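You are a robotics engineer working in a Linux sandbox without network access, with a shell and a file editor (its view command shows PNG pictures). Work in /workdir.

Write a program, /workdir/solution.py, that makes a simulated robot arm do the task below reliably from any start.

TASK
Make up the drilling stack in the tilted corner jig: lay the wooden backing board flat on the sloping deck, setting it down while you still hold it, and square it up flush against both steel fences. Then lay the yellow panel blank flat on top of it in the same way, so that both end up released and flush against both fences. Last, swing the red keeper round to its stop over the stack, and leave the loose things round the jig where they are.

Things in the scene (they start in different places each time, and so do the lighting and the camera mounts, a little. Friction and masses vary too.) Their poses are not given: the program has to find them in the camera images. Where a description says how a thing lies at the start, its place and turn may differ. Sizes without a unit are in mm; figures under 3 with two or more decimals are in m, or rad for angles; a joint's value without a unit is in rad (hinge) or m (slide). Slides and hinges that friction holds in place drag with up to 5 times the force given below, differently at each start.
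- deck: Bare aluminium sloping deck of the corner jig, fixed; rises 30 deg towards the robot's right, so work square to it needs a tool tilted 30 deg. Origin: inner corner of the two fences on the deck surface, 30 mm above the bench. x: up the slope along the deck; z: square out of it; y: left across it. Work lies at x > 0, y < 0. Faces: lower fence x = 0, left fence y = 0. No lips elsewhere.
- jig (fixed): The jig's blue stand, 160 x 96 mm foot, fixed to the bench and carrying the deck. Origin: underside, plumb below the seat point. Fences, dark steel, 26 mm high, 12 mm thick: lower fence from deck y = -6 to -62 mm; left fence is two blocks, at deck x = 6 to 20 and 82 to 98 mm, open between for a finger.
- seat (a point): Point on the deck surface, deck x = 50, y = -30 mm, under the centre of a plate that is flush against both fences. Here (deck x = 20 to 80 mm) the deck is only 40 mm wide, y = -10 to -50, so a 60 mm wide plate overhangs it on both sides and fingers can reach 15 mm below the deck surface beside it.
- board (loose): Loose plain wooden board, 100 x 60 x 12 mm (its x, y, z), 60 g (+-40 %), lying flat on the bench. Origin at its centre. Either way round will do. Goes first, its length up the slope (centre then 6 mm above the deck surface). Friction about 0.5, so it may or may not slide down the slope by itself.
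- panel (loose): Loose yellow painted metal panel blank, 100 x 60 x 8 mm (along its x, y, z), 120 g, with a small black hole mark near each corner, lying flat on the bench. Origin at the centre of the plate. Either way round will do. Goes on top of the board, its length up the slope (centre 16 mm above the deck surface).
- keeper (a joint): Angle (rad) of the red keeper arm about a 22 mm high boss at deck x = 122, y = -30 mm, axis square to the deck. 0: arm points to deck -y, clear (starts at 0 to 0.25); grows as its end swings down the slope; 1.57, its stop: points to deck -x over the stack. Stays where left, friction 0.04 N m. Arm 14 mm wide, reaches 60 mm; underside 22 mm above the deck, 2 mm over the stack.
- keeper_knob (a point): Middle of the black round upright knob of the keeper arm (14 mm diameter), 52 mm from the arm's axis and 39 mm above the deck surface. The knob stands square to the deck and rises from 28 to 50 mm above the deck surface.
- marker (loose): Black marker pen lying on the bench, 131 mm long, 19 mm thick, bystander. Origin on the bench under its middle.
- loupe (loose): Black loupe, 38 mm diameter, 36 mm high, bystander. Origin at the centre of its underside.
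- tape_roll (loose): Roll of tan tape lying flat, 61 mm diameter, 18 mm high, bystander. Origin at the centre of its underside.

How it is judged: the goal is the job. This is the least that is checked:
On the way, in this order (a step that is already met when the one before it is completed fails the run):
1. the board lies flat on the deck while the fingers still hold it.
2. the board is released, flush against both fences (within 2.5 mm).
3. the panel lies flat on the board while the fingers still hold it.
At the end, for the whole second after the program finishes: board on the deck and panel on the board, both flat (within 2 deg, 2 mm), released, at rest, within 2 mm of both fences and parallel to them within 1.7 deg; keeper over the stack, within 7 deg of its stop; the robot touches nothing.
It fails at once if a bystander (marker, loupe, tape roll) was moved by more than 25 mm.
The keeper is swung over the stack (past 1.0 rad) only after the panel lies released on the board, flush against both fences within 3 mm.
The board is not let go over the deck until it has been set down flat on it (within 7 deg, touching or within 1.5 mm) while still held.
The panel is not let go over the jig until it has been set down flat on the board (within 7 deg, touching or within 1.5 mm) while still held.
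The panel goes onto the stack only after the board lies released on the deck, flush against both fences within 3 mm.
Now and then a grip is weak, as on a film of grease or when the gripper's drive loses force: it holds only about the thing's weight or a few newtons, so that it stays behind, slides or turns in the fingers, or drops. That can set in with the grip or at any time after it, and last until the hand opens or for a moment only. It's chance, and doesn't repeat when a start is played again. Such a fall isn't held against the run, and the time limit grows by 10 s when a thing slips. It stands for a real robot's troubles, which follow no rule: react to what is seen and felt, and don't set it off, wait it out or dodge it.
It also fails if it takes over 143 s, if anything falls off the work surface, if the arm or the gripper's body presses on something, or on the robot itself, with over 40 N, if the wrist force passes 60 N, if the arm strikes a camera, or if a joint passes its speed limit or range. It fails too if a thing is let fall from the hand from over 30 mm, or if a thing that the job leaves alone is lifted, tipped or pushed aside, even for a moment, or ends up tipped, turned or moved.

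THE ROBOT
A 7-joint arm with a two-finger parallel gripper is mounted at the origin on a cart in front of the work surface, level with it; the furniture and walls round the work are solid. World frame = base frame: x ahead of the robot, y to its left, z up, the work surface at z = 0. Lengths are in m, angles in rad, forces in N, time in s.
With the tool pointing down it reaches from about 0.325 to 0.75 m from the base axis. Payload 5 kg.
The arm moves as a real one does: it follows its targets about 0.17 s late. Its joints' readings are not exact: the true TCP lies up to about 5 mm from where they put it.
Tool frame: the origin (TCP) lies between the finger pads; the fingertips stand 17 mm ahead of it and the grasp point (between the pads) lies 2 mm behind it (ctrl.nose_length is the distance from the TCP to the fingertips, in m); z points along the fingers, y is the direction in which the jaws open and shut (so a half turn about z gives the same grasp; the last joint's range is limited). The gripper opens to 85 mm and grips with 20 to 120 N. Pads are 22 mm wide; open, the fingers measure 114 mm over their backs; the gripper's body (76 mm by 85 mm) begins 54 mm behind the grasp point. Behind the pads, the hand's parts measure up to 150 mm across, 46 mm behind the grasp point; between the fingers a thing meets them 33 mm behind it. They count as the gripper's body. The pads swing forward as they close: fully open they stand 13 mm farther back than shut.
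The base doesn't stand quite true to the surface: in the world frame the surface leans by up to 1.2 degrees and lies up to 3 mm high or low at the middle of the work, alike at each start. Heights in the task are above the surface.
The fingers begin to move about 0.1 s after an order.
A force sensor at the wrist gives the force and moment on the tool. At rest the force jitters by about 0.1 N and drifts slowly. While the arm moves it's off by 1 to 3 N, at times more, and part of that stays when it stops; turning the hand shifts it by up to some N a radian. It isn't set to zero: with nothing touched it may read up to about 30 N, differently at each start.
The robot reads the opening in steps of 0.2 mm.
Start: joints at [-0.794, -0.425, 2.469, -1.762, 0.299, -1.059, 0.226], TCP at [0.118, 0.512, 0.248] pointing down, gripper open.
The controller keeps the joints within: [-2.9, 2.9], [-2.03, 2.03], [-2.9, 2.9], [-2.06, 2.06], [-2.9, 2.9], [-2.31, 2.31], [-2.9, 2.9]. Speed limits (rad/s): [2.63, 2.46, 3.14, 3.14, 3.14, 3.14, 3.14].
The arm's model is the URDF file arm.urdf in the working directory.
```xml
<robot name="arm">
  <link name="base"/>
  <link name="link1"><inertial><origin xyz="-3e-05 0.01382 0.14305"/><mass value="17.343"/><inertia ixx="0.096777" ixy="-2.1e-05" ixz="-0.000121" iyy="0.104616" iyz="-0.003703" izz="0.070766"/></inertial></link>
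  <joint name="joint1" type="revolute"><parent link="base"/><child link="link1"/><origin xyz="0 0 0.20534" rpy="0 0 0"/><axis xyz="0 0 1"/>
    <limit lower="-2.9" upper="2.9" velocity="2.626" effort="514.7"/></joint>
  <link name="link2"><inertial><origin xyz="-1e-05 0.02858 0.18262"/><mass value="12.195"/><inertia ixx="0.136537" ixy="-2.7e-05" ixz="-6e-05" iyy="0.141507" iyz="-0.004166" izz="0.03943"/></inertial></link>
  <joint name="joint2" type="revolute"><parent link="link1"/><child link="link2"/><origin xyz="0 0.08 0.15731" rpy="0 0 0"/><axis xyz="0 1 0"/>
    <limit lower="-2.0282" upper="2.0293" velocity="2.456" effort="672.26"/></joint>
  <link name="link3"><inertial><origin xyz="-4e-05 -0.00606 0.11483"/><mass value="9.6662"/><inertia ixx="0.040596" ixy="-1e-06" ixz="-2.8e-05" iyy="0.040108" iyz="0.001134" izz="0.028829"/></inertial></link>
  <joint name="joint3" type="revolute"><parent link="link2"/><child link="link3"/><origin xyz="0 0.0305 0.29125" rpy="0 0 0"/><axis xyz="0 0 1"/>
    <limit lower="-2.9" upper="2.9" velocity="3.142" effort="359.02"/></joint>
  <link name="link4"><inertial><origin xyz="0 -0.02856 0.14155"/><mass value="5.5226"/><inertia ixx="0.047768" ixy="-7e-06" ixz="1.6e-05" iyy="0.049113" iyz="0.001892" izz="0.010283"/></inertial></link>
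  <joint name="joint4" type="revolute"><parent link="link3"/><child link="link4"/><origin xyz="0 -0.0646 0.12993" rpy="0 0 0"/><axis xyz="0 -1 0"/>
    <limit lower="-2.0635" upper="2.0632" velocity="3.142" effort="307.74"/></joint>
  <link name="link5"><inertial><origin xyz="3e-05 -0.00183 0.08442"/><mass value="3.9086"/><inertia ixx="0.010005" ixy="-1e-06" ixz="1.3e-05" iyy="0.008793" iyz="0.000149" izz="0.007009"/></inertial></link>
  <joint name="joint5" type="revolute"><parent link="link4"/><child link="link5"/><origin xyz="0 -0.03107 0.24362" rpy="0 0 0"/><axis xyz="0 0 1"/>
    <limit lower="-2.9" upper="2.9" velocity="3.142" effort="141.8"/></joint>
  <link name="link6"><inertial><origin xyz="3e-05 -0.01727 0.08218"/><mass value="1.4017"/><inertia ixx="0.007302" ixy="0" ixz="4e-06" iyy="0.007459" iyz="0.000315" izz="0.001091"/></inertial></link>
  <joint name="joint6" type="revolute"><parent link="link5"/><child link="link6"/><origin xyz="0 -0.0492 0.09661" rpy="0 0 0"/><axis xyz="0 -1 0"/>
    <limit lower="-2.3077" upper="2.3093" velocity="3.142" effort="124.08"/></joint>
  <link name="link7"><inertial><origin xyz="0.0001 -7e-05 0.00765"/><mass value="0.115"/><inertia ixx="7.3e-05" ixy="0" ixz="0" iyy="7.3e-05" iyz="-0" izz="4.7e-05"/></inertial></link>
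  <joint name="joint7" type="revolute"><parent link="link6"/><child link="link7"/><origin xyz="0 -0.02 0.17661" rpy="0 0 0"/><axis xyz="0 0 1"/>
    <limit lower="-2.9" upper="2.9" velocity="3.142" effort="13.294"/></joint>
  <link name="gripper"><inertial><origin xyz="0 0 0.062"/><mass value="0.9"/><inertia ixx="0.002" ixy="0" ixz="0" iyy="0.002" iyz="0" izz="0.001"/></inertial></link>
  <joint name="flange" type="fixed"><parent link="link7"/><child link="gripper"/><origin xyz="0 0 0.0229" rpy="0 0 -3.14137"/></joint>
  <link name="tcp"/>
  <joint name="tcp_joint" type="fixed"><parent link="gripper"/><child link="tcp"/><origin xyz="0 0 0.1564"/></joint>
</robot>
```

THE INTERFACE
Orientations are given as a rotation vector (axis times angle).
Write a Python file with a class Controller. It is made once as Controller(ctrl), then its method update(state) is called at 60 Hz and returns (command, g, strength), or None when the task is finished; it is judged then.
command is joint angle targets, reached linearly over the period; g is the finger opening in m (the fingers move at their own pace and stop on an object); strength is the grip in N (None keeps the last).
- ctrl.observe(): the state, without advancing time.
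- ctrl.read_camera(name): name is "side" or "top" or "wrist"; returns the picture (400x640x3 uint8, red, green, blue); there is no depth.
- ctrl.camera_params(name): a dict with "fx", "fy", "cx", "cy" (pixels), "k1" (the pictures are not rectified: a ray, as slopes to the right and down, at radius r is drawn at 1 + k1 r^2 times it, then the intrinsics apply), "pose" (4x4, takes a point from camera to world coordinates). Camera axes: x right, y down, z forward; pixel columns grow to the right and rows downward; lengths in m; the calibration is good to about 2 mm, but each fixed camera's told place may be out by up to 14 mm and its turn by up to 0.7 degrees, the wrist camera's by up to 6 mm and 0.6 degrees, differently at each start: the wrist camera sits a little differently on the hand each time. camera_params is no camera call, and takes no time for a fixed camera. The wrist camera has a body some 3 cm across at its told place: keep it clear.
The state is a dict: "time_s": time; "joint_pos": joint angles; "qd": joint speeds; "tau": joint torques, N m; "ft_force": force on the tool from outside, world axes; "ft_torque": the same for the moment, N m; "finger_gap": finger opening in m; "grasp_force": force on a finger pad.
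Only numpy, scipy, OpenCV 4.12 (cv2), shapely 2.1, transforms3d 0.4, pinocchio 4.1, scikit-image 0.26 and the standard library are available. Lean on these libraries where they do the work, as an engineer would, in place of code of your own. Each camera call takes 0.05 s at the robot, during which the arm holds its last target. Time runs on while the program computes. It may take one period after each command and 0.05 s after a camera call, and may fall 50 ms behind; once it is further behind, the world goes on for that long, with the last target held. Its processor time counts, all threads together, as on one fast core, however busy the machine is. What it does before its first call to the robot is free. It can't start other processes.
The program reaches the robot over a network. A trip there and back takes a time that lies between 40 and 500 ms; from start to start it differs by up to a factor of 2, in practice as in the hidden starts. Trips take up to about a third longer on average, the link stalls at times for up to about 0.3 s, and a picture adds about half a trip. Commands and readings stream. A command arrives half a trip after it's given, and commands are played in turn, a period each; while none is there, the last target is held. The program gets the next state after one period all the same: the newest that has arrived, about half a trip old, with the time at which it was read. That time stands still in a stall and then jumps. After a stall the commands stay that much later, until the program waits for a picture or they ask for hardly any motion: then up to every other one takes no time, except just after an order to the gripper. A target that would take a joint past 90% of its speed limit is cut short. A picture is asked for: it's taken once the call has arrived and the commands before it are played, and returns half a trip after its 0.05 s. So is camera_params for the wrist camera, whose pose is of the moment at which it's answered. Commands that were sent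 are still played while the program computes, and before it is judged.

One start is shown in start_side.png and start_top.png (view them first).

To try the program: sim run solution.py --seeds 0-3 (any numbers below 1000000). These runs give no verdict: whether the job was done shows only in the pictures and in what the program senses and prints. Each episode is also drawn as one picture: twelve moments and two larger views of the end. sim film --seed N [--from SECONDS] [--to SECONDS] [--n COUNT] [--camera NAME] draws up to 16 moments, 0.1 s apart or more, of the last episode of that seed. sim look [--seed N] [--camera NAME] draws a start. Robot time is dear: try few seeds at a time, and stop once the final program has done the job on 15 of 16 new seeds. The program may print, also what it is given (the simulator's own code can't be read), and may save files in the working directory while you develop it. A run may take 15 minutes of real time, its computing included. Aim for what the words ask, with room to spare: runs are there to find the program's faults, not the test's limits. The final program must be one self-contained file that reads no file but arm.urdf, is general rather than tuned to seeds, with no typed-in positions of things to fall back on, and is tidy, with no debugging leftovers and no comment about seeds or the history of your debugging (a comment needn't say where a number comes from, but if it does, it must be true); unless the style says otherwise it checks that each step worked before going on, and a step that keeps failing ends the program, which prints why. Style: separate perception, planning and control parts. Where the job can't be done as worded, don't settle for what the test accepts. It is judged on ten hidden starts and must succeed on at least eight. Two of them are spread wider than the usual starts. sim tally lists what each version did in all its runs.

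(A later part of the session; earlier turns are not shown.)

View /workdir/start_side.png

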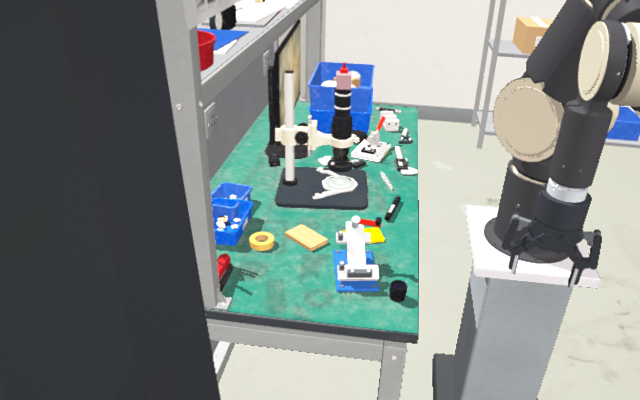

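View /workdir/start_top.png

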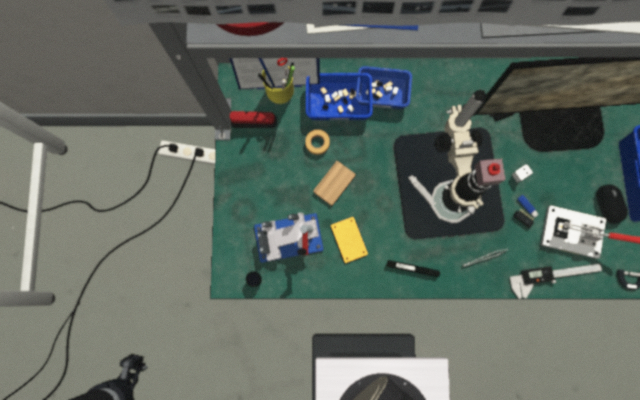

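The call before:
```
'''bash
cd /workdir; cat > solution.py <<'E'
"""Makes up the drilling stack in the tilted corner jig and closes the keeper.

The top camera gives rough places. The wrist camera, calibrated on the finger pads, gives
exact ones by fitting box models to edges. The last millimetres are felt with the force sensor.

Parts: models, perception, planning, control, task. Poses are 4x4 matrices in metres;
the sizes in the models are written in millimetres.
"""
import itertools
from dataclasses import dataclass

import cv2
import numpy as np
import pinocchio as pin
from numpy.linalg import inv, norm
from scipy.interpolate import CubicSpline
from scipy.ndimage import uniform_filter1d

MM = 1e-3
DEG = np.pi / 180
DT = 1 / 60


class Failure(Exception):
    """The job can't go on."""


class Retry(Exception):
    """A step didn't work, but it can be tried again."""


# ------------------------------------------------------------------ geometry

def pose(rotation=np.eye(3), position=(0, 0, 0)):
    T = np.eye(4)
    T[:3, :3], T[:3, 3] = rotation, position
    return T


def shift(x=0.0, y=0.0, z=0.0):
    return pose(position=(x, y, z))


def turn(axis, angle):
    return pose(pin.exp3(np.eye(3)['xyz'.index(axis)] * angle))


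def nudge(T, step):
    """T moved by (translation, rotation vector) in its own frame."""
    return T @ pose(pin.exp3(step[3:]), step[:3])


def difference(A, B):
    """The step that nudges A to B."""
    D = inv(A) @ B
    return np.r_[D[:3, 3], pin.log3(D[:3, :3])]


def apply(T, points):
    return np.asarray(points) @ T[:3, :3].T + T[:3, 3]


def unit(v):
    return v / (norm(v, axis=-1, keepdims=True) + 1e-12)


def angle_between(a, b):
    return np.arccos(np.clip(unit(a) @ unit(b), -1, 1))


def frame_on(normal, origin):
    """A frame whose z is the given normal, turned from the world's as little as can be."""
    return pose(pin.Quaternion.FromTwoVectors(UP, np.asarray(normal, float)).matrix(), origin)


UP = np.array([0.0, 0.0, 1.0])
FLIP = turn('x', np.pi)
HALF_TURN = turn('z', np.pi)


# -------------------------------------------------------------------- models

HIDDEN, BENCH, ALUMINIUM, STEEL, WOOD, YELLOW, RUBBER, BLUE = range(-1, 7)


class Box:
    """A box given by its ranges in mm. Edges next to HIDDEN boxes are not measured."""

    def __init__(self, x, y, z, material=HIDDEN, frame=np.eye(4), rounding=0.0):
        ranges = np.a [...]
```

        feature = np.dstack([log.mean(-1) / 2, 2 * (log[..., 0] - log[..., 1]), 2 * (log[..., 2] - log[..., 1])])
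        change, offsets = norm(feature[:, 9:-3] - feature[:, 3:-9], axis=-1), steps[6:-6]
        best = (change * (1 - 0.4 * (offsets / radius) ** 2)).argmax(1)
        rows = np.arange(len(best))
        window = colour[rows[:, None], best[:, None] + np.arange(1, 12)]
        contrast = window[:, -2:].mean(1) - window[:, :2].mean(1)
        rise = np.maximum(np.diff((window * contrast[:, None]).sum(-1), axis=1), 0)
        weight = (rise / (rise.max(1, keepdims=True) + 1e-12)) ** 2
        fine = weight @ np.arange(-2.25, 2.5, 0.5) / (weight.sum(1) + 1e-9)
        return pixels + normals * (offsets[best] + fine)[:, None], change[rows, best] > 0.25


@dataclass
class Fit:
    pose: np.ndarray
    matched: np.ndarray  # for each edge point looked for, whether it was found where the pose puts it

    @property
    def quality(self):
        return self.matched.sum() / max(len(self.matched), 40)


def spread(translation_mm, rotation_deg):
    """Standard deviations of a pose, along and about its own axes."""
    return np.r_[np.broadcast_to(translation_mm, 3) * MM, np.broadcast_to(rotation_deg, 3) * DEG]


def align(view, outline, guess, sigma, radii):
    """Robust fit of a pose to edges. outline(pose) gives model points and their normals in the picture."""
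    T = guess
    for radius in radii:
        points, normals = outline(T)
        if len(points) < 12:
            return Fit(guess, np.zeros(len(points), bool))
        targets, found = view.find_edges(view.project(apply(T, points)), normals, radius)

        def residual(trial):
            return ((view.project(apply(trial, points)) - targets) * normals).sum(1)

        error = residual(T)
        J = np.stack([(residual(nudge(T, axis * 1e-5)) - error) / 1e-5 for axis in np.eye(6)], 1)
        for _ in range(5):
            scale = max(0.6, 3 * np.median(np.abs(error)))
            weight = found / (1 + (error / scale) ** 2) ** 2
            step = np.linalg.solve(J.T @ (J * weight[:, None]) + np.diag(sigma ** -2),
                                   J.T @ (weight * error) + difference(guess, T) / sigma ** 2)
            T = nudge(T, -step)
            error = residual(T)
    return Fit(T, found & (np.abs(error) < 1))


def fit_boxes(view, boxes, guess, others, sigma, radii=(10, 6, 4, 2.5)):
    """Fits a model by those of its edges that part two materials and that nothing hides."""
    parts = [(*box.edges(), box.rounding) for box in boxes if box.material != HIDDEN]
    points, directions, outwards = (np.vstack([part[i] for part in parts]) for i in range(3))
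    rounding = np.concatenate([np.full(len(part[0]), part[3]) for part in parts])[:, None]
    others = list(others) + view.fingers()

    def outline(T):
        scene = placed(boxes, T) + others
        keep = np.flatnonzero(view.sees(scene, apply(T, points)))
        world = apply(T, points[keep])
        pixels, normals = view.project(world), view.edge_normals(world, directions[keep] @ T[:3, :3].T)
        probes = np.vstack([pixels + normals * offset for offset in (-3, -0.15, 0.15, 3)])
        far_a, a, b, far_b = view.cast(scene, probes)[1].reshape(4, -1)
        clean = (a == far_a) & (b == far_b) & (a != b) & (a != HIDDEN) & (b != HIDDEN)
        keep = keep[clean]
        grazing = unit(np.cross(points[keep] - apply(inv(T), view.camera[:3, 3]), directions[keep]))
        grazing *= np.sign((grazing * outwards[keep]).sum(1, keepdims=True))
        return points[keep] + rounding[keep] * (grazing - outwards[keep]), normals[clean]

    return align(view, outline, guess, sigma, radii)


def calibrate_mount(view):
    """The wrist camera's pose on the hand, from the pads' grey strips; None if they aren't clear."""
    points, directions = pad_strip_edges(view.gap)
    is_end = directions[:, 1] == 1
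    outward = np.sign(points[:, 1:2]) * (0, 1, 0)
    is_inner = ~is_end & (np.abs(points[:, 1]) < view.gap / 2 + 3 * MM)
    inward = np.where(is_end[:, None], (0, 0, -2), np.where(is_inner[:, None], outward, -outward)) * MM
    offsets = np.array(list(itertools.product(np.arange(-8, 8.1, 1) * MM, repeat=3)))[:, None]
    r, g, b = view.log
    likeness = np.minimum(g, np.log(110)) - 3 * np.abs(r - g) - 2 * np.abs(b - g)
    on, off = (view.lookup(likeness, view.project(apply(view.tool, points + side * inward + offsets)))
               for side in (1, -1))
    guess = view.tool @ shift(*offsets[np.clip(on - off, -0.6, 0.6).sum(1).argmax(), 0])

    def outline(T):
        return points, view.edge_normals(apply(T, points), directions @ T[:3, :3].T)

    fit = align(view, outline, guess, spread(3, 0.6), (4, 3, 2.5))
    if fit.quality < 0.8 or fit.matched[is_end].mean() < 0.7:
        return None
    return inv(fit.pose) @ view.camera


def search_jig(view, guess, reach, swing):
    """Slides and turns the jig's model over the bench to where its colours match best."""
    foot = guess @ FOOT_IN_DECK
    scene = placed(JIG + STAND + keeper_boxes(0.12), guess) + view.fingers()
    grid = np.stack(np.meshgrid(np.arange(-100, 101, 8), np.arange(-66, 67, 6), [25]), -1).reshape(-1, 3)
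    pixels = view.project(apply(foot, grid * MM))
    depth, material = view.cast(scene, pixels)
    rays = view.rays(pixels)
    depth = np.where(np.isfinite(depth), depth, -view.camera[2, 3] / rays[:, 2])
    points = apply(inv(foot), view.camera[:3, 3] + rays * depth[:, None])
    layers = {m: cv2.GaussianBlur(view.mask(m).astype(np.float32), (0, 0), 1.5) for m in (BENCH, ALUMINIUM, STEEL, BLUE)}
    steps = np.linspace(-reach, reach, 17)
    offsets = np.array([(x, y, 0) for x in steps for y in steps])
    best = (-1, None)
    for yaw in np.arange(-swing, swing + 1e-6, 4 * DEG):
        turned = foot @ turn('z', yaw)
        pixels = view.project(apply(turned, points) + offsets[:, None])
        score = np.mean([view.lookup(layer, pixels[:, material == m]).mean(1)
                         for m, layer in layers.items() if (material == m).any()], axis=0)
        if score.max() > best[0]:
            best = (score.max(), shift(*offsets[score.argmax()]) @ turned @ DECK_ON_FOOT)
    return best


def blobs(mask, least_area):
    contours, _ = cv2.findContours(mask.astype(np.uint8), cv2.RETR_EXTERNAL, cv2.CHAIN_APPROX_NONE)
    return [c[:, 0].astype(float) for c in contours if cv2.contourArea(c) >= least_area]


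def within_reach(point):
    return 0.28 < norm(point[:2]) < 0.8 and point[0] > 0.2


def find_jig(view):
    """Rough pose of the deck from the top camera: the jig's model is tried round each red thing."""
    found = []
    for contour in blobs(view.red(), 12):
        spot = view.on_plane(contour, shift(z=0.11)).mean(0)
        facing = turn('z', -np.pi / 2) @ DECK_ON_FOOT
        arm = apply(facing @ keeper_frame(0.12), (0, -25 * MM, 28 * MM))
        if within_reach(spot):
            found.append(search_jig(view, shift(*(spot - arm[:2])) @ facing, 40 * MM, 44 * DEG))
    score, deck = max(found, key=lambda item: item[0], default=(0, None))
    if score < 0.35:
        raise Failure('the top camera does not show the jig')
    return deck


def rectangle_on(view, contour, plane):
    """The rectangle round a contour, on a plane: its pose, length, width and how well it is filled."""
    flat = view.on_plane(contour, plane).astype(np.float32)
    centre, sides, degrees = cv2.minAreaRect(flat)
    yaw = degrees * DEG + (np.pi / 2 if sides[0] < sides[1] else 0)
    fill = cv2.contourArea(flat) / max(sides[0] * sides[1], 1e-9)
    return plane @ shift(*centre) @ turn('z', yaw), max(sides), min(sides), fill


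def find_plate_on_bench(view, plate):
    """Rough pose of a plate lying flat, from the top camera; None if it doesn't show."""
    best = (0.6, None)
    for contour in blobs(view.mask(plate.material), 200):
        T, length, width, fill = rectangle_on(view, contour, shift(z=plate.thickness / 2))
        misfit = abs(length / PLATE_LENGTH - 1) + abs(width / PLATE_WIDTH - 1) + 1 - fill
        if misfit < best[0] and within_reach(T[:3, 3]):
            best = (misfit, T)
    return best[1]


class Silhouette:
    """Scores poses of a plate by how well they cover the pixels of its colour."""

    STEP = 4

    def __init__(self, view, plate, contours):
        self.view, self.corners = view, plate.box.corners()
        filled = cv2.fillPoly(np.zeros(view.size[::-1], np.uint8), [c.astype(np.int32) for c in contours], 1)
        self.mask = filled[::self.STEP, ::self.STEP] > 0

    def overlap(self, T):
        hull = cv2.convexHull((self.view.project(apply(T, self.corners)) / self.STEP * 16).astype(np.int32))
        drawn = cv2.fillConvexPoly(np.zeros(self.mask.shape, np.uint8), hull, 1, shift=4) > 0
        return (drawn & self.mask).sum() / max((drawn | self.mask).sum(), 1)


def face_up(T):
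    return T if T[2, 2] > 0 else T @ FLIP


def measure_plate(view, plate, guess, others):
    """Exact pose of a plate that is close to the guess; None if it isn't there."""
    fit = fit_boxes(view, [plate.box], guess, others, spread(10, 5))
    return fit.pose if fit.quality > 0.7 and shows_colour(view, plate, fit.pose, others) else None


def shows_colour(view, plate, T, others):
    grid = [(x, y, plate.thickness / 2) for x in np.linspace(-40, 40, 9) * MM for y in np.linspace(-22, 22, 5) * MM]
    points = apply(T, grid)
    points = points[view.sees(list(others) + view.fingers(), points)]
    return len(points) > 8 and view.lookup(view.mask(plate.material), view.project(points)).mean() > 0.7


def locate_plate(view, plate, others):
    """Exact pose of a plate that may lie anywhere in the picture, at any slant; None if not found."""
    normals = [UP] + [(turn('z', heading) @ turn('y', slant))[:3, 2] for slant in np.array((15, 30, 45, 60)) * DEG
                      for heading in np.arange(0, 360, 30) * DEG]
    eye, guesses = view.camera[:3, 3], []
    for contour in blobs(view.mask(plate.material), 1200):
        silhouette = Silhouette(view, plate, [contour])
        ray = view.rays(contour.mean(0, keepdims=True))[0]
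        for normal in normals:
            if normal @ ray > -0.3:
                continue
            T, length, width, _ = rectangle_on(view, contour[::3], frame_on(normal, eye + 0.25 * ray))
            sides = np.abs(ray @ T[:3, :2]) / abs(ray @ normal) * plate.thickness
            for scale in ((PLATE_LENGTH + sides[0]) / length, (PLATE_WIDTH + sides[1]) / width):
                guess = pose(T[:3, :3], eye + (T[:3, 3] - eye) * scale)
                if -0.03 < guess[2, 3] < 0.17:
                    guesses.append((silhouette.overlap(guess) + 0.05 * normal[2], guess))
    best = None
    for _, guess in sorted(guesses, key=lambda item: -item[0])[:8]:
        fit = fit_boxes(view, [plate.box], guess, others, spread(20, 15), (14, 10, 6, 4, 2.5))
        if fit.quality > (best.quality if best else 0.65) and shows_colour(view, plate, fit.pose, others):
            best = fit
            if fit.quality > 0.93:
                break
    return face_up(best.pose) if best else None


def measure_hold(view, plate, expected, others):
    """Pose of the held plate in the tool frame. It can slide and pivot only between the pads."""
    contours = blobs(view.mask(plate.material), 1000)
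    if not contours:
        return None
    silhouette = Silhouette(view, plate, contours)
    slips = [shift(x * MM, 0, z * MM) @ expected @ turn('y', pitch * DEG)
             for x in range(-36, 37, 6) for z in (-4, 0, 4) for pitch in range(-60, 61, 10)]

    def guesses():
        yield expected
        yield from sorted(slips, key=lambda hold: -silhouette.overlap(view.tool @ hold))[:5]

    for guess in guesses():
        fit = fit_boxes(view, [plate.box], view.tool @ guess, others, spread((10, 1, 5), (0.7, 8, 0.7)))
        if fit.quality > 0.8 and silhouette.overlap(fit.pose) > 0.75:
            return inv(view.tool) @ fit.pose
    return None


def measure_keeper(view, deck):
    """The keeper's angle, from its red top; None if too little of it shows."""
    rows, columns = np.nonzero(view.red())
    x, y = view.on_plane(np.c_[columns, rows], deck @ KEEPER_AXIS @ shift(z=26.5 * MM)).T
    angles, radii = np.arctan2(-x, -y), np.hypot(x, y)
    on_arm = (radii > 16 * MM) & (radii < 36 * MM) & (angles > -0.8) & (angles < 2.4)
    return float(np.mean(angles[on_arm])) if on_arm.sum() > 100 else None


def clutter(view, plate, points):
    """Share of the given points that show something other than the bench or the plate."""
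    pixels = view.project(points[view.sees(view.fingers(), points)])
    free = view.lookup(view.mask(BENCH) | view.mask(plate.material), pixels)
    return 1 - free.mean() if len(free) else 0.0


@dataclass
class Seating:
    """How a plate lies relative to its place in the corner."""
    lower_gap: float
    left_gap: float
    height: float
    tilt: float
    skew: float

    @classmethod
    def of(cls, plate, T, deck):
        local = facing_up_slope(inv(deck) @ T)
        corners = apply(local, [(x * PLATE_LENGTH / 2, y * PLATE_WIDTH / 2, 0) for x in (-1, 1) for y in (-1, 1)])
        return cls(corners[:2, 0].max(), -corners[1::2, 1].min(), local[2, 3] - plate.seat[2, 3],
                   angle_between(local[:3, 2], UP), np.arctan2(local[1, 0], local[0, 0]))

    def is_flat(self):
        return abs(self.height) < 1.5 * MM and self.tilt < 1.7 * DEG

    def is_flush(self):
        return self.is_flat() and max(self.lower_gap, self.left_gap) < 1.3 * MM and abs(self.skew) < 1 * DEG

    def is_near(self):
        return (max(abs(self.lower_gap), abs(self.left_gap)) < 12 * MM and abs(self.height) < 3 * MM
                and max(self.tilt, abs(self.skew)) < 6 * DEG)

    def __str__(self):
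        return (f'gaps {self.lower_gap / MM:.1f} and {self.left_gap / MM:.1f} mm, height {self.height / MM:.1f} mm, '
                f'tilt {self.tilt / DEG:.1f} deg, skew {self.skew / DEG:.1f} deg')


def facing_up_slope(local):
    """Of a plate's equivalent poses in the deck's frame, the one with x up the slope."""
    return local if local[0, 0] > 0 else local @ HALF_TURN


# ------------------------------------------------------------------ planning

class Arm:
    """Kinematics. The spare freedom is fixed by choosing joint 3, here called the swivel."""

    LIMITS = np.array([2.9, 2.03, 2.9, 2.06, 2.9, 2.31, 2.9]) - 0.03
    SPEEDS = np.array([2.63, 2.46, 3.14, 3.14, 3.14, 3.14, 3.14])

    def __init__(self):
        self.model = pin.buildModelFromUrdf('arm.urdf')
        self.data = self.model.createData()
        self.tcp = self.model.getFrameId('tcp')

    def forward(self, q):
        pin.framesForwardKinematics(self.model, self.data, q)
        return self.data.oMf[self.tcp].homogeneous

    def inverse(self, T, swivel, seed):
        """The solution nearest the seed, whatever the joint limits; None if there is none."""
        q = seed.copy()
        for _ in range(30):
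            now = self.forward(q)
            error = np.r_[T[:3, 3] - now[:3, 3], pin.log3(T[:3, :3] @ now[:3, :3].T), swivel - q[2]]
            if np.abs(error).max() < 1e-6:
                return q
            J = np.vstack([pin.computeFrameJacobian(self.model, self.data, q, self.tcp, pin.LOCAL_WORLD_ALIGNED),
                           np.eye(7)[2]])
            step = np.linalg.solve(J.T @ J + 1e-7 * np.eye(7), J.T @ error)
            q += step * min(1, 0.5 / np.abs(step).max())
        return None

    def solve(self, T, swivel):
        """The elbow-up solution within the joint limits; None if there is none."""
        heading = np.arctan2(T[1, 3], T[0, 3])
        spin = heading - np.arctan2(T[1, 0], T[0, 0])
        q = self.inverse(T, swivel, np.array([heading - 0.5 * swivel, 0.9, swivel, -1.4, -swivel, -1.0, spin]))
        if q is None:
            return None
        q[6] = (q[6] + np.pi) % (2 * np.pi) - np.pi
        return q if self.allows(q) and q[3] < 0 and q[5] < 0 else None

    def allows(self, q):
        return q is not None and (np.abs(q) <= self.LIMITS).all()

    def room(self, q):
        """How far the joints are from their limits and from a straight elbow or wrist."""
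        return -1 if q is None else min((self.LIMITS - np.abs(q)).min(), 0.5 * (-q[3] - 0.3), -q[5] - 0.15)

    def choose_swivel(self, poses):
        """The swivel that serves all the poses best, and the room that it leaves."""
        best = (-1, 0.0)
        for swivel in sorted(np.arange(-0.8, 1.3, 0.2), key=abs):
            room = 1
            for T in poses:
                room = min(room, self.room(self.solve(T, swivel)))
                if room <= best[0]:
                    break
            best = max(best, (room, swivel))
            if room > 0.2:
                break
        return best[1], best[0]


@dataclass
class Waypoint:
    pose: np.ndarray
    swivel: float
    speed: float = 0.4


def straight_line(arm, start, goal):
    """Joint angles along a straight line of the TCP, the last joint turning the way its range permits."""
    end = arm.solve(goal.pose, goal.swivel)
    if end is None:
        raise Retry('a pose is out of reach')
    origin, spin = arm.forward(start), end[6] - start[6]
    tilt = pin.log3(origin[:3, :3].T @ (goal.pose @ turn('z', -spin))[:3, :3])
    travel = goal.pose[:3, 3] - origin[:3, 3]
    nodes = [start]
    for u in np.linspace(0, 1, 4 + int(max(norm(travel) / 0.02, np.abs(end - start).max() / 0.1)))[1:]:
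        T = pose(origin[:3, :3] @ pin.exp3(u * tilt), origin[:3, 3] + u * travel) @ turn('z', u * spin)
        swivel = start[2] + u * (goal.swivel - start[2])
        for extra in (0, -0.1, 0.1, -0.2, 0.2, -0.3, 0.3, -0.45, 0.45, -0.6, 0.6):
            q = arm.inverse(T, swivel + extra, nodes[-1])
            if arm.allows(q):
                break
        else:
            raise Retry('a path leaves the reach of the arm')
        nodes.append(q)
    return np.array(nodes), norm(travel)


def timed(arm, legs):
    """Joint targets, one per period, for legs of (nodes, length, top speed), which are blended a little."""
    ACCELERATION, JOINT_ACCELERATION, SWAY_PERIOD = 1.2, 4.0, 0.36
    pieces, begin, previous = [], 0.0, 0.0
    for nodes, length, speed in legs:
        rates = np.abs(np.diff(nodes, axis=0)).max(0) * (len(nodes) - 1)
        duration = max(0.3, 1.875 * length / speed, 1.875 * (rates / (0.6 * arm.SPEEDS)).max(),
                       np.sqrt(5.77 * length / ACCELERATION), np.sqrt(5.77 * rates.max() / JOINT_ACCELERATION))
        begin += previous - 0.3 * min(previous, duration)
        pieces.append((CubicSpline(np.linspace(0, 1, len(nodes)), nodes - nodes[0]), begin, duration))
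        previous = duration
    times = np.arange(-SWAY_PERIOD / 2, begin + previous + SWAY_PERIOD / 2 + 2 * DT, DT)
    targets = np.tile(legs[0][0][0], (len(times), 1))
    for spline, begin, duration in pieces:
        u = np.clip((times - begin) / duration, 0, 1)
        targets += spline(u ** 3 * (10 - 15 * u + 6 * u ** 2))
    # Averaging over one period of the arm's sway keeps a stop from exciting it.
    return uniform_filter1d(targets, int(SWAY_PERIOD / DT), axis=0, mode='nearest')


def plan_route(arm, start, waypoints):
    legs = []
    for waypoint in waypoints:
        nodes, length = straight_line(arm, start, waypoint)
        legs.append((nodes, length, waypoint.speed))
        start = nodes[-1]
    return timed(arm, legs)


OPEN, NARROW = 85 * MM, 72 * MM
TRAVEL_HEIGHT = 0.19


def hold_of(plate, offset=0.0, lean=0.0):
    """Pose of a plate in the tool frame when gripped across its width. Its x points away from the camera."""
    corner_drop = 11 * MM * abs(np.sin(lean))
    tips = shift(offset, 0, plate.tip_height + corner_drop - plate.thickness / 2)
    return inv(tips @ turn('y', lean) @ HALF_TURN @ FLIP @ shift(z=-tip_reach(PLATE_WIDTH)))


class Station:
    """The hand's poses at the jig. The camera rides on the low side, where the last joint has room.

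    If the jig is too far off to be reached square on, the hand leans towards the vertical.
    """

    def __init__(self, arm, deck, plates):
        self.deck = deck
        for self.lean in np.arange(0, 21, 4) * DEG:
            poses = [self.inspection()]
            for plate in plates:
                hold = hold_of(plate, lean=self.lean)
                poses += [self.hover(plate, hold), self.entry(hold), self.seated(plate, hold)]
            self.swivel, room = arm.choose_swivel(poses)
            if room > 0.07:
                return
        if room < 0:
            raise Failure('the jig is out of reach')

    def at(self, T, speed=0.4):
        return Waypoint(T, self.swivel, speed)

    def seated(self, plate, hold, x=0, y=0, z=0):
        """Tool pose that holds the plate the given mm off its seat."""
        return self.deck @ shift(x * MM, y * MM, z * MM) @ plate.seat @ inv(hold)

    def hover(self, plate, hold):
        """The plate's underside is just above the fences and the boss."""
        return self.seated(plate, hold, 5, -4, 37 - (plate.seat[2, 3] - plate.thickness / 2) / MM)

    def entry(self, hold):
        """Over the top of the slope, clear of the keeper's knob."""
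        return self.deck @ shift(105 * MM, -35 * MM, 92 * MM) @ inv(hold)

    def inspection(self):
        """The camera is over the stack and sees the inner faces of the fences."""
        return self.deck @ shift(105 * MM, -22 * MM, 78 * MM) @ turn('y', self.lean) @ HALF_TURN @ FLIP

    def at_knob(self, angle, lift=0.0, lead=0.0):
        """The jaws straddle the keeper's knob, their middle ahead of it by lead."""
        tips = self.deck @ keeper_frame(angle) @ shift(-lead, -KNOB_ARM, 35 * MM + lift)
        square = tips @ turn('z', -np.pi / 2) @ FLIP
        leaning = self.deck @ turn('y', self.lean) @ inv(self.deck) @ square
        return pose(leaning[:3, :3], tips[:3, 3]) @ shift(z=-tip_reach(0.03))


def vantage(arm, target, heights, heading=np.pi / 2):
    """A reachable pose, tool pointing down, from which the wrist camera looks at a spot."""
    for height in heights:
        for pull in (0, 0.03, 0.06, 0.1, 0.15, -0.04, -0.08):
            spot = target[:2] - pull * unit(target[:2])
            T = shift(*spot, height) @ turn('z', heading) @ FLIP
            swivel, room = arm.choose_swivel([T])
            if room > 0.03:
                return Waypoint(T, swivel)
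    raise Retry('no view of the spot can be reached')


@dataclass
class Grasp:
    pose: np.ndarray
    hold: np.ndarray
    swivel: float

    def back(self, distance, speed=0.4):
        """The pose backed off square to the plate."""
        return Waypoint(shift(*(self.pose @ self.hold)[:3, 2] * distance) @ self.pose, self.swivel, speed)


def clearance(points, scene):
    return min(box.distance(apply(inv(T), points)).min() for box, T in scene)


def plan_grasp(arm, plate, station, scene, mount, middle, view=None):
    """The reachable grasp that is clear of everything and comes nearest to the one the jig wants.

    The camera is kept towards the middle of the work, away from whatever stands round it.
    """
    hand = hand_points(NARROW, mount)
    footprint = np.array([(x, side * y, 0) for side in (1, -1) for x in np.linspace(-14, 14, 8) * MM
                          for y in NARROW / 2 + np.linspace(-2, 15, 6) * MM])
    on_bench = plate.pose[2, 3] < 0.03
    inward = unit(middle[:2] - plate.pose[:2, 3])
    options = []
    for lying in (plate.pose, plate.pose @ HALF_TURN):
        for offset in np.array((0, 7, -7, 14, -14, 26, -26, 37, -37)) * MM:
            for lean in station.lean + np.array((0, 12, -12, 25, -25, 40, -40)) * DEG:
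                hold = hold_of(plate, offset, lean)
                T = lying @ inv(hold)
                side = inward @ T[:2, 0] if on_bench else -station.deck[:3, 0] @ T[:3, 0]
                cost = abs(offset) / (7 * MM) + abs(lean - station.lean) / (4 * DEG) - (1 if on_bench else 4) * side
                if angle_between(-T[:3, 2], UP) < 48 * DEG:
                    options.append((cost, lying, offset, hold))
    best = (np.inf, None)
    for cost, lying, offset, hold in sorted(options, key=lambda option: option[0]):
        if cost >= best[0]:
            break
        T = lying @ inv(hold)
        points = apply(T, hand)
        if points[:, 2].min() < apply(lying, plate.box.corners())[:, 2].min() + 1 * MM:
            continue
        free = min(clearance(points + lying[:3, 2] * back, scene) for back in (0, 0.02, 0.045))
        if free < 1.5 * MM:
            continue
        cost += max(0, 6 - free / MM)
        if view is not None and on_bench:
            cost += 30 * clutter(view, plate, apply(lying @ shift(offset), footprint))
        if cost < best[0]:
            grasp = Grasp(T, hold, 0.0)
            grasp.swivel, room = arm.choose_swivel([T, grasp.back(0.07).pose])
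            if room > 0.01:
                best = (cost, grasp)
    if best[1] is None:
        raise Retry(f'the {plate.name} lies where the hand cannot get at it')
    return best[1]


def can_be_seated(arm, station, plate, hold, mount):
    """Whether the hand, holding the plate like this, fits the jig and reaches it."""
    seated = station.seated(plate, hold)
    tips = apply(inv(hold), [(x, 0, tip_reach(PLATE_WIDTH)) for x in (-11 * MM, 11 * MM)])
    depth = -plate.thickness / 2 - tips[:, 2].min()
    if depth > (8 * MM if plate.material == WOOD else -0.3 * MM) or abs(tips[:, 0]).max() > 26 * MM:
        return False
    if clearance(apply(seated, hand_points(NARROW, mount)), placed(JIG, station.deck)) < 1.5 * MM:
        return False
    poses = (seated, station.hover(plate, hold), station.entry(hold))
    return all(arm.room(arm.solve(T, station.swivel)) > -0.05 for T in poses)


# ------------------------------------------------------------------- control

class Robot:
    """Motion, gripping and picture taking. Generators yield once per control period."""

    GRIP_FORCE = 30.0
    BUMP_FORCE = 22.0

    def __init__(self, ctrl):
        self.ctrl, self.arm = ctrl, Arm()
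        self.state = ctrl.observe()
        self.q = np.array(self.state['joint_pos'])
        self.opening = OPEN
        self.holding = False
        self.wrist = ctrl.camera_params('wrist')
        self.mount = inv(self.measured()) @ self.wrist['pose']
        self.calibrated = False

    def measured(self):
        return self.arm.forward(np.array(self.state['joint_pos']))

    def commanded(self):
        return self.arm.forward(self.q)

    def force(self):
        return np.array(self.state['ft_force'])

    def wait(self, seconds):
        for _ in range(round(seconds / DT)):
            yield

    def check_grip(self):
        if self.holding and self.state['finger_gap'] < PLATE_WIDTH - 5 * MM:
            raise Retry('it slipped out of the fingers')

    def settle(self):
        """Waits until the readings show the arm at rest at its target."""
        calm = 0
        for _ in range(round(3 / DT)):
            arrived = np.abs(self.state['joint_pos'] - self.q).max() < 0.01
            calm = calm + 1 if arrived and np.abs(self.state['qd']).max() < 0.015 else 0
            if calm >= 8:
                return
            yield

    def play(self, targets):
        """Follows joint targets. It brakes if the plate is lost, and backs off if the hand bumps."""
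        start_force, position, rate, trouble = self.force(), 0.0, 1.0, None
        while position < len(targets) - 1 and rate > 0:
            if norm(self.force() - start_force) > self.BUMP_FORCE:
                yield from self.back_off(targets[:int(position) + 1])
                raise Retry('the hand bumped into something')
            try:
                self.check_grip()
            except Retry as slip:
                trouble = slip
            rate -= DT / 0.4 if trouble else 0
            position = min(position + max(rate, 0), len(targets) - 1)
            before, part = int(position), position % 1
            self.q = targets[before] * (1 - part) + targets[min(before + 1, len(targets) - 1)] * part
            yield
        if trouble:
            raise trouble

    def back_off(self, played):
        """Returns along the targets played to a little before where the arm was stopped."""
        reached = norm(played - self.state['joint_pos'], axis=1).argmin()
        for self.q in played[max(reached - 20, 0):][::-1]:
            yield

    def move(self, *waypoints):
        yield from self.play(plan_route(self.arm, self.q, waypoints))

    def move_joints(self, waypoint):
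        goal = self.arm.solve(waypoint.pose, waypoint.swivel)
        yield from self.play(timed(self.arm, [(np.linspace(self.q, goal, 4), 0.0, waypoint.speed)]))

    def slide_to(self, T):
        q = self.arm.inverse(T, self.q[2], self.q)
        if not self.arm.allows(q):
            raise Retry('a pose is out of reach')
        self.q = q

    def mean_force(self):
        samples = []
        for _ in range(8):
            samples.append(self.force())
            yield
        return np.mean(samples, axis=0)

    def touch(self, direction, reach, threshold=3.0, lead=0.6 * MM, relief=0.15 * MM):
        """Feels along a direction until something resists, then unloads. Returns whether it did.

        The target never runs far ahead of the readings, so the force stays low however late they are.
        """
        rest_force = yield from self.mean_force()
        start, start_reading = self.commanded(), self.measured()[:3, 3]
        sent, pressed = 0.0, 0
        while pressed < 2:
            self.check_grip()
            reached = (self.measured()[:3, 3] - start_reading) @ direction
            if reached > reach or sent > reach + 3 * lead:
                return False
            pressed = pressed + 1 if (rest_force - self.force()) @ direction > threshold else 0
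            sent += (8 * lead if sent - reached < lead else 0.25 * MM) * DT
            self.slide_to(shift(*direction * sent) @ start)
            yield
        for sent in np.linspace(sent, reached - relief, 6):
            self.slide_to(shift(*direction * sent) @ start)
            yield
        yield from self.steady_force()
        return True

    def steady_force(self):
        """Waits until the last targets have been played and the force has stopped changing."""
        yield from self.wait(self.lag)
        yield from self.wait(0.1)

    def set_fingers(self, opening):
        """Moves the fingers and waits until they are there or have stopped on something."""
        self.opening, self.holding = opening, False
        start, history = self.state['finger_gap'], []
        for _ in range(round(2.5 / DT)):
            gap = self.state['finger_gap']
            history.append(gap)
            stopped = len(history) > 10 and abs(gap - history[-10]) < 0.3 * MM and abs(gap - start) > 1 * MM
            if abs(gap - opening) < 0.6 * MM or (stopped and self.state['grasp_force'] > 0):
                return
            yield

    def grip(self):
        yield from self.set_fingers(PLATE_WIDTH - 15 * MM)
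        if abs(self.state['finger_gap'] - PLATE_WIDTH) > 3 * MM:
            raise Retry('the fingers did not close on its width')
        self.holding = True

    def look(self):
        """A wrist picture with the arm at rest."""
        yield from self.settle()
        before = self.ctrl.observe()['time_s']
        image = self.ctrl.read_camera('wrist')
        self.state = self.ctrl.observe()
        self.lag = 0.2 + (self.state['time_s'] - before) / 1.5
        tool = self.measured()
        view = View(image, self.wrist, tool @ self.mount, tool, self.state['finger_gap'])
        if not self.calibrated and not self.holding:
            mount = calibrate_mount(view)
            if mount is not None:
                self.mount, self.calibrated, view.camera = mount, True, tool @ mount
        return view

    def look_from_top(self):
        params = self.ctrl.camera_params('top')
        return View(self.ctrl.read_camera('top'), params, np.array(params['pose']))


# ---------------------------------------------------------------------- task

class Job:
    ATTEMPTS = 5

    def __init__(self, robot):
        self.robot, self.arm = robot, robot.arm
        self.board = Plate('board', WOOD, thickness=12, base=0, tip_height=2.5)
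        self.panel = Plate('panel', YELLOW, thickness=8, base=12, tip_height=1.6)
        self.plates = (self.board, self.panel)
        self.station, self.middle, self.keeper = None, None, 0.12

    def report(self, text):
        print(f"{self.robot.state['time_s']:6.1f} s  {text}")

    def run(self):
        try:
            yield from self.survey()
            for plate in self.plates:
                yield from self.persist(f'stacking the {plate.name}', lambda: self.stack(plate))
            yield from self.persist('closing the keeper', self.close_keeper)
            self.report('done')
        except (Failure, Retry) as failure:
            self.report(f'giving up: {failure}')

    def persist(self, name, step):
        for _ in range(self.ATTEMPTS):
            try:
                return (yield from step())
            except Retry as trouble:
                self.report(f'{name}: {trouble}')
        raise Failure(f'{name} failed {self.ATTEMPTS} times')

    def scene(self, without=None):
        """Everything whose place is known."""
        jig = placed(JIG + STAND + keeper_boxes(self.keeper), self.station.deck)
        return jig + [(p.box, p.pose) for p in self.plates if p is not without and p.pose is not None]

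    def survey(self):
        robot = self.robot
        top = robot.look_from_top()
        deck = find_jig(top)
        for plate in self.plates:
            plate.pose = find_plate_on_bench(top, plate)
            if plate.pose is None:
                raise Failure(f'the top camera does not show the {plate.name}')
        self.middle = np.mean([apply(deck, SEAT)] + [p.pose[:3, 3] for p in self.plates], axis=0)
        yield from robot.move_joints(vantage(self.arm, apply(deck, (0.09, -0.03, 0)), (0.2,)))
        view = yield from robot.look()
        seen = search_jig(view, deck, 40 * MM, 8 * DEG)[1]
        fit = fit_boxes(view, JIG + keeper_boxes(self.keeper), seen, [], spread(10, 3), (12, 8, 6, 4, 2.5))
        if fit.quality < 0.6:
            raise Failure('the wrist camera does not find the jig')
        top_error = apply(fit.pose, SEAT) - apply(deck, SEAT)
        for plate in self.plates:
            plate.pose = shift(*top_error) @ plate.pose
        self.station = Station(self.arm, fit.pose, self.plates)
        yield from self.inspect()

    def inspect(self):
        """Looks at the jig from close by and measures the deck and the keeper anew."""
        station = self.station
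        yield from self.robot.move(station.at(station.inspection()))
        view = yield from self.robot.look()
        self.remeasure_deck(view, spread(5, 1))
        angle = measure_keeper(view, station.deck)
        self.keeper = self.keeper if angle is None else angle
        return view

    def remeasure_deck(self, view, sigma, held=()):
        others = [(p.box, p.pose) for p in self.plates if p.pose is not None] + list(held)
        fit = fit_boxes(view, JIG + keeper_boxes(self.keeper), self.station.deck, others, sigma)
        if fit.quality > 0.55:
            self.station.deck = fit.pose

    def rise(self):
        """Waypoints that take the hand from where it is up to the height for travelling."""
        T, swivel = self.robot.commanded(), self.robot.q[2]
        if T[2, 3] > TRAVEL_HEIGHT - 0.04:
            return []
        waypoints = []
        if angle_between(-T[:3, 2], UP) > 8 * DEG and T[2, 3] < 0.11:
            T = T @ shift(z=-0.03)
            waypoints.append(Waypoint(T, swivel))
        for pull in (0, 0.02, 0.04, 0.07, -0.03):
            top = pose(T[:3, :3], (*(T[:2, 3] - pull * unit(T[:2, 3])), TRAVEL_HEIGHT))
            if self.arm.room(self.arm.solve(top, swivel)) > 0.02:
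                break
        return waypoints + [Waypoint(top, swivel)]

    def above(self, waypoint):
        """The waypoint, with a way into it from the height for travelling."""
        T = waypoint.pose
        for pull in (0, 0.02, 0.04, 0.07, -0.03):
            top = pose(T[:3, :3], (*(T[:2, 3] - pull * unit(T[:2, 3])), TRAVEL_HEIGHT - 0.02))
            if self.arm.room(self.arm.solve(top, waypoint.swivel)) > 0.02:
                break
        return [Waypoint(top, waypoint.swivel), waypoint] if T[2, 3] < top[2, 3] else [waypoint]

    def stack(self, plate):
        """One attempt at getting a plate from wherever it lies into the corner."""
        robot = self.robot
        if robot.holding and robot.state['finger_gap'] > PLATE_WIDTH - 5 * MM:
            yield from self.put_back(plate)
        if plate.pose is None:
            yield from self.search(plate)
        in_corner = Seating.of(plate, plate.pose, self.station.deck).is_near()
        yield from self.pick(plate)
        if not in_corner:
            yield from self.bring(plate)
        yield from self.seat(plate)
        yield from self.release_and_check(plate)

    def search(self, plate):
        """Finds a plate that was lost: below the hand, at the jig, where it came from, or round about."""
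        robot = self.robot
        yield from robot.settle()
        spots = [robot.commanded()[:3, 3], apply(self.station.deck, SEAT), plate.home[:3, 3], self.middle]
        spots += [self.middle + (x, y, 0) for x in (-0.1, 0.1) for y in (0.12, -0.08)]
        robot.opening, robot.holding = OPEN, False
        for spot in spots:
            yield from robot.move(*self.rise(), vantage(self.arm, spot, (0.21,)))
            view = yield from robot.look()
            plate.pose = locate_plate(view, plate, self.scene(plate))
            if plate.pose is not None:
                return
        raise Failure(f'the {plate.name} is lost')

    def plan_grasp(self, plate, view=None):
        return plan_grasp(self.arm, plate, self.station, self.scene(plate), self.robot.mount, self.middle, view)

    def pick(self, plate):
        robot = self.robot
        grasp = self.plan_grasp(plate)
        robot.opening = OPEN
        for _ in range(3):
            here, over = robot.commanded(), grasp.back(0.065)
            close_by = norm(difference(here, over.pose)[:3]) < 0.04 and norm(difference(here, over.pose)[3:]) < 0.4
            yield from robot.move(*([over] if close_by else self.rise() + self.above(over)))
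            view = yield from robot.look()
            scene = self.scene(plate)
            seen = measure_plate(view, plate, plate.pose, scene)
            plate.pose = locate_plate(view, plate, scene) if seen is None else seen
            if plate.pose is None:
                raise Retry('it is not where it was expected')
            if plate.home is None:
                plate.home = plate.pose
            grasp = self.plan_grasp(plate, view)
            error = difference(view.tool, grasp.back(0.065).pose)
            if robot.calibrated and norm(error[:3]) < 0.02 and norm(error[3:]) < 0.2:
                break
        else:
            raise Retry('it could not be measured closely enough to grip it')
        robot.opening = NARROW
        yield from robot.move(grasp.back(0.025), grasp.back(0.0, 0.06))
        yield from robot.settle()
        plate.pose, self.hold = None, grasp.hold
        yield from robot.grip()

    def measure_hold(self, plate, view):
        hold = measure_hold(view, plate, self.hold, self.scene())
        if hold is None:
            self.robot.check_grip()
            raise Retry('it cannot be made out in the hand')
        moved = difference(self.hold, hold)
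        self.hold = hold
        return moved

    def bring(self, plate):
        """Carries the plate to just above the fences, and sees how it sits in the hand."""
        robot, station = self.robot, self.station
        if not can_be_seated(self.arm, station, plate, self.hold, robot.mount):
            raise Retry('it has to be gripped afresh on the bench')
        yield from robot.move(*self.rise(), station.at(station.entry(self.hold)),
                              station.at(station.hover(plate, self.hold)))
        view = yield from robot.look()
        self.measure_hold(plate, view)
        self.remeasure_deck(view, spread(2, 0.1), [(plate.box, view.tool @ self.hold)])
        if not can_be_seated(self.arm, station, plate, self.hold, robot.mount):
            raise Retry('it has slid in the fingers')
        yield from robot.move(station.at(station.seated(plate, self.hold, 4, -3.5, 14), 0.1),
                              station.at(station.seated(plate, self.hold, 2, -1.8, 2), 0.04))

    def seat(self, plate):
        """Sets the plate down, then slides it to the left fence and to the lower one."""
        robot, station = self.robot, self.station
        yield from robot.move(station.at(station.seated(plate, self.hold, 2, -1.8, 2), 0.04))
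        yield from robot.settle()
        up_slope, left, normal = station.deck[:3, :3].T
        for name, direction in (('deck', -normal), ('left fence', left), ('lower fence', -up_slope)):
            touched = yield from robot.touch(direction, 5 * MM)
            if not touched:
                self.report(f'no touch on the {name}')
        view = yield from robot.look()
        self.measure_hold(plate, view)
        seating = Seating.of(plate, view.tool @ self.hold, station.deck)
        self.report(f'{plate.name} held: {seating}')

    def release_and_check(self, plate):
        robot, station = self.robot, self.station
        plate.pose = station.deck @ plate.seat
        yield from robot.set_fingers(NARROW)
        yield from robot.move(station.at(shift(*station.deck[:3, 2] * 0.035) @ robot.commanded(), 0.15))
        robot.opening = OPEN
        view = yield from self.inspect()
        plate.pose = measure_plate(view, plate, station.deck @ plate.seat, self.scene(plate))
        if plate.pose is None:
            raise Retry('it does not lie in the corner')
        seating = Seating.of(plate, plate.pose, station.deck)
        self.report(f'{plate.name} released: {seating}')
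        if not seating.is_flush():
            raise Retry('it is not flush')

    def put_back(self, plate):
        raise Failure('todo')
        yield

    def close_keeper(self):
        """Pushes the knob round with the inside of one finger, and feels for the stop."""
        robot, station = self.robot, self.station
        gap = 30 * MM
        play = gap / 2 - KNOB_RADIUS
        start, end = self.keeper, KEEPER_STOP - 0.07
        robot.opening = gap
        yield from robot.move(station.at(station.at_knob(start, 0.03)), station.at(station.at_knob(start), 0.08))
        yield from robot.move(station.at(station.at_knob(start, lead=play), 0.02))
        angles = np.linspace(start, end, 16)
        nodes = np.array([self.arm.solve(station.at_knob(a, lead=play), station.swivel) for a in angles])
        yield from robot.play(timed(self.arm, [(nodes, (end - start) * KNOB_ARM, 0.06)]))
        yield from robot.settle()
        yield from robot.touch(station.deck[:3, 1], 7 * MM, 6.0, relief=3 * MM)
        yield from robot.move(station.at(shift(*station.deck[:3, 2] * 0.03) @ robot.commanded(), 0.15))
        robot.opening = OPEN
        yield from self.inspect()
        self.report(f'keeper at {self.keeper / DEG:.0f} deg')
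        if abs(self.keeper - KEEPER_STOP) > 4 * DEG:
            raise Retry('it is not at its stop')


class Controller:
    def __init__(self, ctrl):
        self.robot = Robot(ctrl)
        self.steps = Job(self.robot).run()

    def update(self, state):
        robot = self.robot
        robot.state = state
        try:
            next(self.steps)
        except StopIteration:
            return None
        return robot.q, robot.opening, robot.GRIP_FORCE
E
cat > t8.py <<'E'
from solution import *
import pickle,time
np.set_printoptions(precision=2,suppress=True,linewidth=170)
log,sh=pickle.load(open('d/p1_558555.pkl','rb'));S={s['name']:s for s in sh};arm=Arm()
par=S['top']['par']
for i in range(1,13):
    v=View(cv2.imread(f'pics/look_{i}.png')[...,::-1].copy(),par,par['pose']);t=time.time();d=find_jig(v);t=time.time()-t
    b=Plate('b',WOOD,12,0,2);p=Plate('p',YELLOW,8,12,2)
    st=Station(arm,d,(b,p))
    print(i-1,'%.2f'%t,apply(d,SEAT),'%.0f'%(np.degrees(np.arctan2(d[1,0],d[0,0]))+90),'%.2f'%search_jig(v,d,.004,.01)[0],st.lean/DEG,'%.1f'%st.swivel,[find_plate_on_bench(v,x)[:2,3] for x in(b,p)])
Ms=inv(arm.forward(S['start']['st']['joint_pos']))@S['start']['par']['pose']
for s in sh[2:]:
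    T=arm.forward(s['st']['joint_pos']);v=View(s['im'],s['par'],T@Ms,T,s['st']['finger_gap']);t=time.time();m=calibrate_mount(v);t=time.time()-t
    t2=time.time();L=[locate_plate(v,x,[]) for x in(b,p)];t2=time.time()-t2
    print(s['name'],'%.2f'%t,None if m is None else difference(Ms,m)*[1e3,1e3,1e3,57,57,57],'%.2f'%t2,[None if l is None else (l[:3,3]*1e3,l[:2,2]*57) for l in L])
E
python t8.py
```

```text
0 1.21 [0.52 0.22 0.06] -12 0.74 0.0 -0.0 [array([0.66, 0.17]), array([0.42, 0.08])]
1 0.90 [0.6  0.33 0.05] 16 0.77 0.0 0.6 [array([0.63, 0.1 ]), array([0.47, 0.15])]
2 0.90 [0.57 0.29 0.06] -8 0.75 0.0 1.0 [array([0.51, 0.15]), array([0.59, 0.05])]
3 0.87 [0.51 0.31 0.05] 8 0.76 0.0 -0.0 [array([0.63, 0.12]), array([0.46, 0.1 ])]
4 1.21 [0.5  0.21 0.06] -8 0.74 0.0 -0.0 [array([0.64, 0.12]), array([0.43, 0.05])]
5 1.19 [0.47 0.28 0.05] -0 0.75 0.0 -0.0 [array([0.53, 0.06]), array([0.61, 0.16])]
6 0.89 [0.46 0.28 0.05] -0 0.75 0.0 -0.0 [array([0.47, 0.08]), array([0.6 , 0.12])]
7 0.89 [0.45 0.35 0.06] -4 0.80 0.0 -0.0 [array([0.49, 0.09]), array([0.53, 0.19])]
8 1.19 [0.43 0.31 0.05] 12 0.72 0.0 -0.0 [array([0.51, 0.14]), array([0.67, 0.09])]
9 1.20 [0.59 0.19 0.05] 12 0.77 0.0 -0.0 [array([0.43, 0.09]), array([0.6 , 0.03])]
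10 0.89 [0.58 0.36 0.06] -4 0.74 8.0 1.2 [array([0.52, 0.19]), array([0.57, 0.06])]
11 1.30 [0.49 0.24 0.06] -8 0.76 0.0 -0.0 [array([0.52, 0.06]), array([0.63, 0.16])]
start 0.08 None 0.00 [None, None]
over 0.07 [-2.68 -2.83  2.44  0.04  0.35  0.3 ] 0.03 [None, (array([414.59,  72.88,   7.82]), array([-0.21,  0.2 ]))]
v0 0.07 [-2.63 -2.85  2.44  0.02  0.33  0.31] 0.05 [(array([653.05, 154.15, -24.9 ]), array([ 5.05, 36.59])), (array([418.84,  53.44,   6.13]), array([-24.75,  -4.51]))]
v1 0.07 [-2.56 -2.86  2.37  0.03  0.33  0.37] 0.04 [(array([660.13, 169.39,   4.81]), array([ 1.16, -3.53])), (array([387.72,  89.11, -47.22]), array([ 30.98, -40.48]))]
t10 0.07 [-2.53 -2.95  2.77  0.04  0.29  0.32] 0.12 [(array([654.1 , 168.3 ,   1.57]), array([1.13, 0.11])), (array([409.11,  67.95,  -6.74]), array([4.08, 0.28]))]
t6 0.07 [-2.56 -2.86  2.7   0.07  0.3   0.32] 0.11 [(array([657.34, 170.51,   8.93]), array([ 0.51, -0.11])), (array([401.42,  61.03, -16.86]), array([ 3.02, -4.37]))]
tl 0.07 [-2.46 -2.92  2.75  0.07  0.29  0.39] 0.07 [(array([658.24, 173.78,  10.79]), array([ 0.14, -0.23])), (array([415.57,  74.5 ,   0.4 ]), array([ 3.96, -0.63]))]
tr 0.07 None 0.03 [None, (array([416.51,  75.69,   6.77]), array([-0.45,  0.66]))]
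tq 0.07 [-2.58 -2.91  2.5   0.01  0.32  0.34] 0.10 [(array([635.35, 117.87, -18.8 ]), array([-24.08, -23.68])), None]
tb 0.07 [-2.54 -2.86  2.34  0.03  0.32  0.38] 0.14 [(array([656.95, 163.17,   9.1 ]), array([1.  , 0.27])), (array([426.52, 137.65,  51.01]), array([-27.15, -10.61]))]
pa 0.07 None 0.08 [(array([657.47, 169.87,  -2.24]), array([ 7.68, 11.96])), (array([415.29,  76.25,   9.56]), array([-0.04, -0.02]))]
pb 0.07 [-2.61 -2.79  2.41  0.06  0.33  0.33] 0.03 [None, (array([413.48,  75.47,   7.94]), array([0.11, 0.2 ]))]
g74 0.07 [-2.68 -2.84  2.55  0.03  0.34  0.26] 0.03 [None, (array([414.93,  76.3 ,   9.87]), array([-0.09,  0.1 ]))]
g60 0.06 [-2.55 -2.74  2.28  0.08  0.28  0.27] 0.03 [None, (array([414.93,  76.29,   9.88]), array([-0.12,  0.09]))]
g30 0.07 [-2.53 -2.82  2.58  0.04  0.28  0.26] 0.03 [None, (array([414.94,  76.31,   9.77]), array([0.3 , 0.28]))]
g0 0.06 [-2.82 -2.89  0.55  0.12  0.29  0.16] 0.03 [None, (array([414.92,  76.29,   9.72]), array([0.15, 0.4 ]))]
board 0.07 [-2.81 -2.89  0.58  0.12  0.28  0.15] 0.03 [(array([654.81, 163.68,   6.51]), array([1.7 , 0.79])), None]
```

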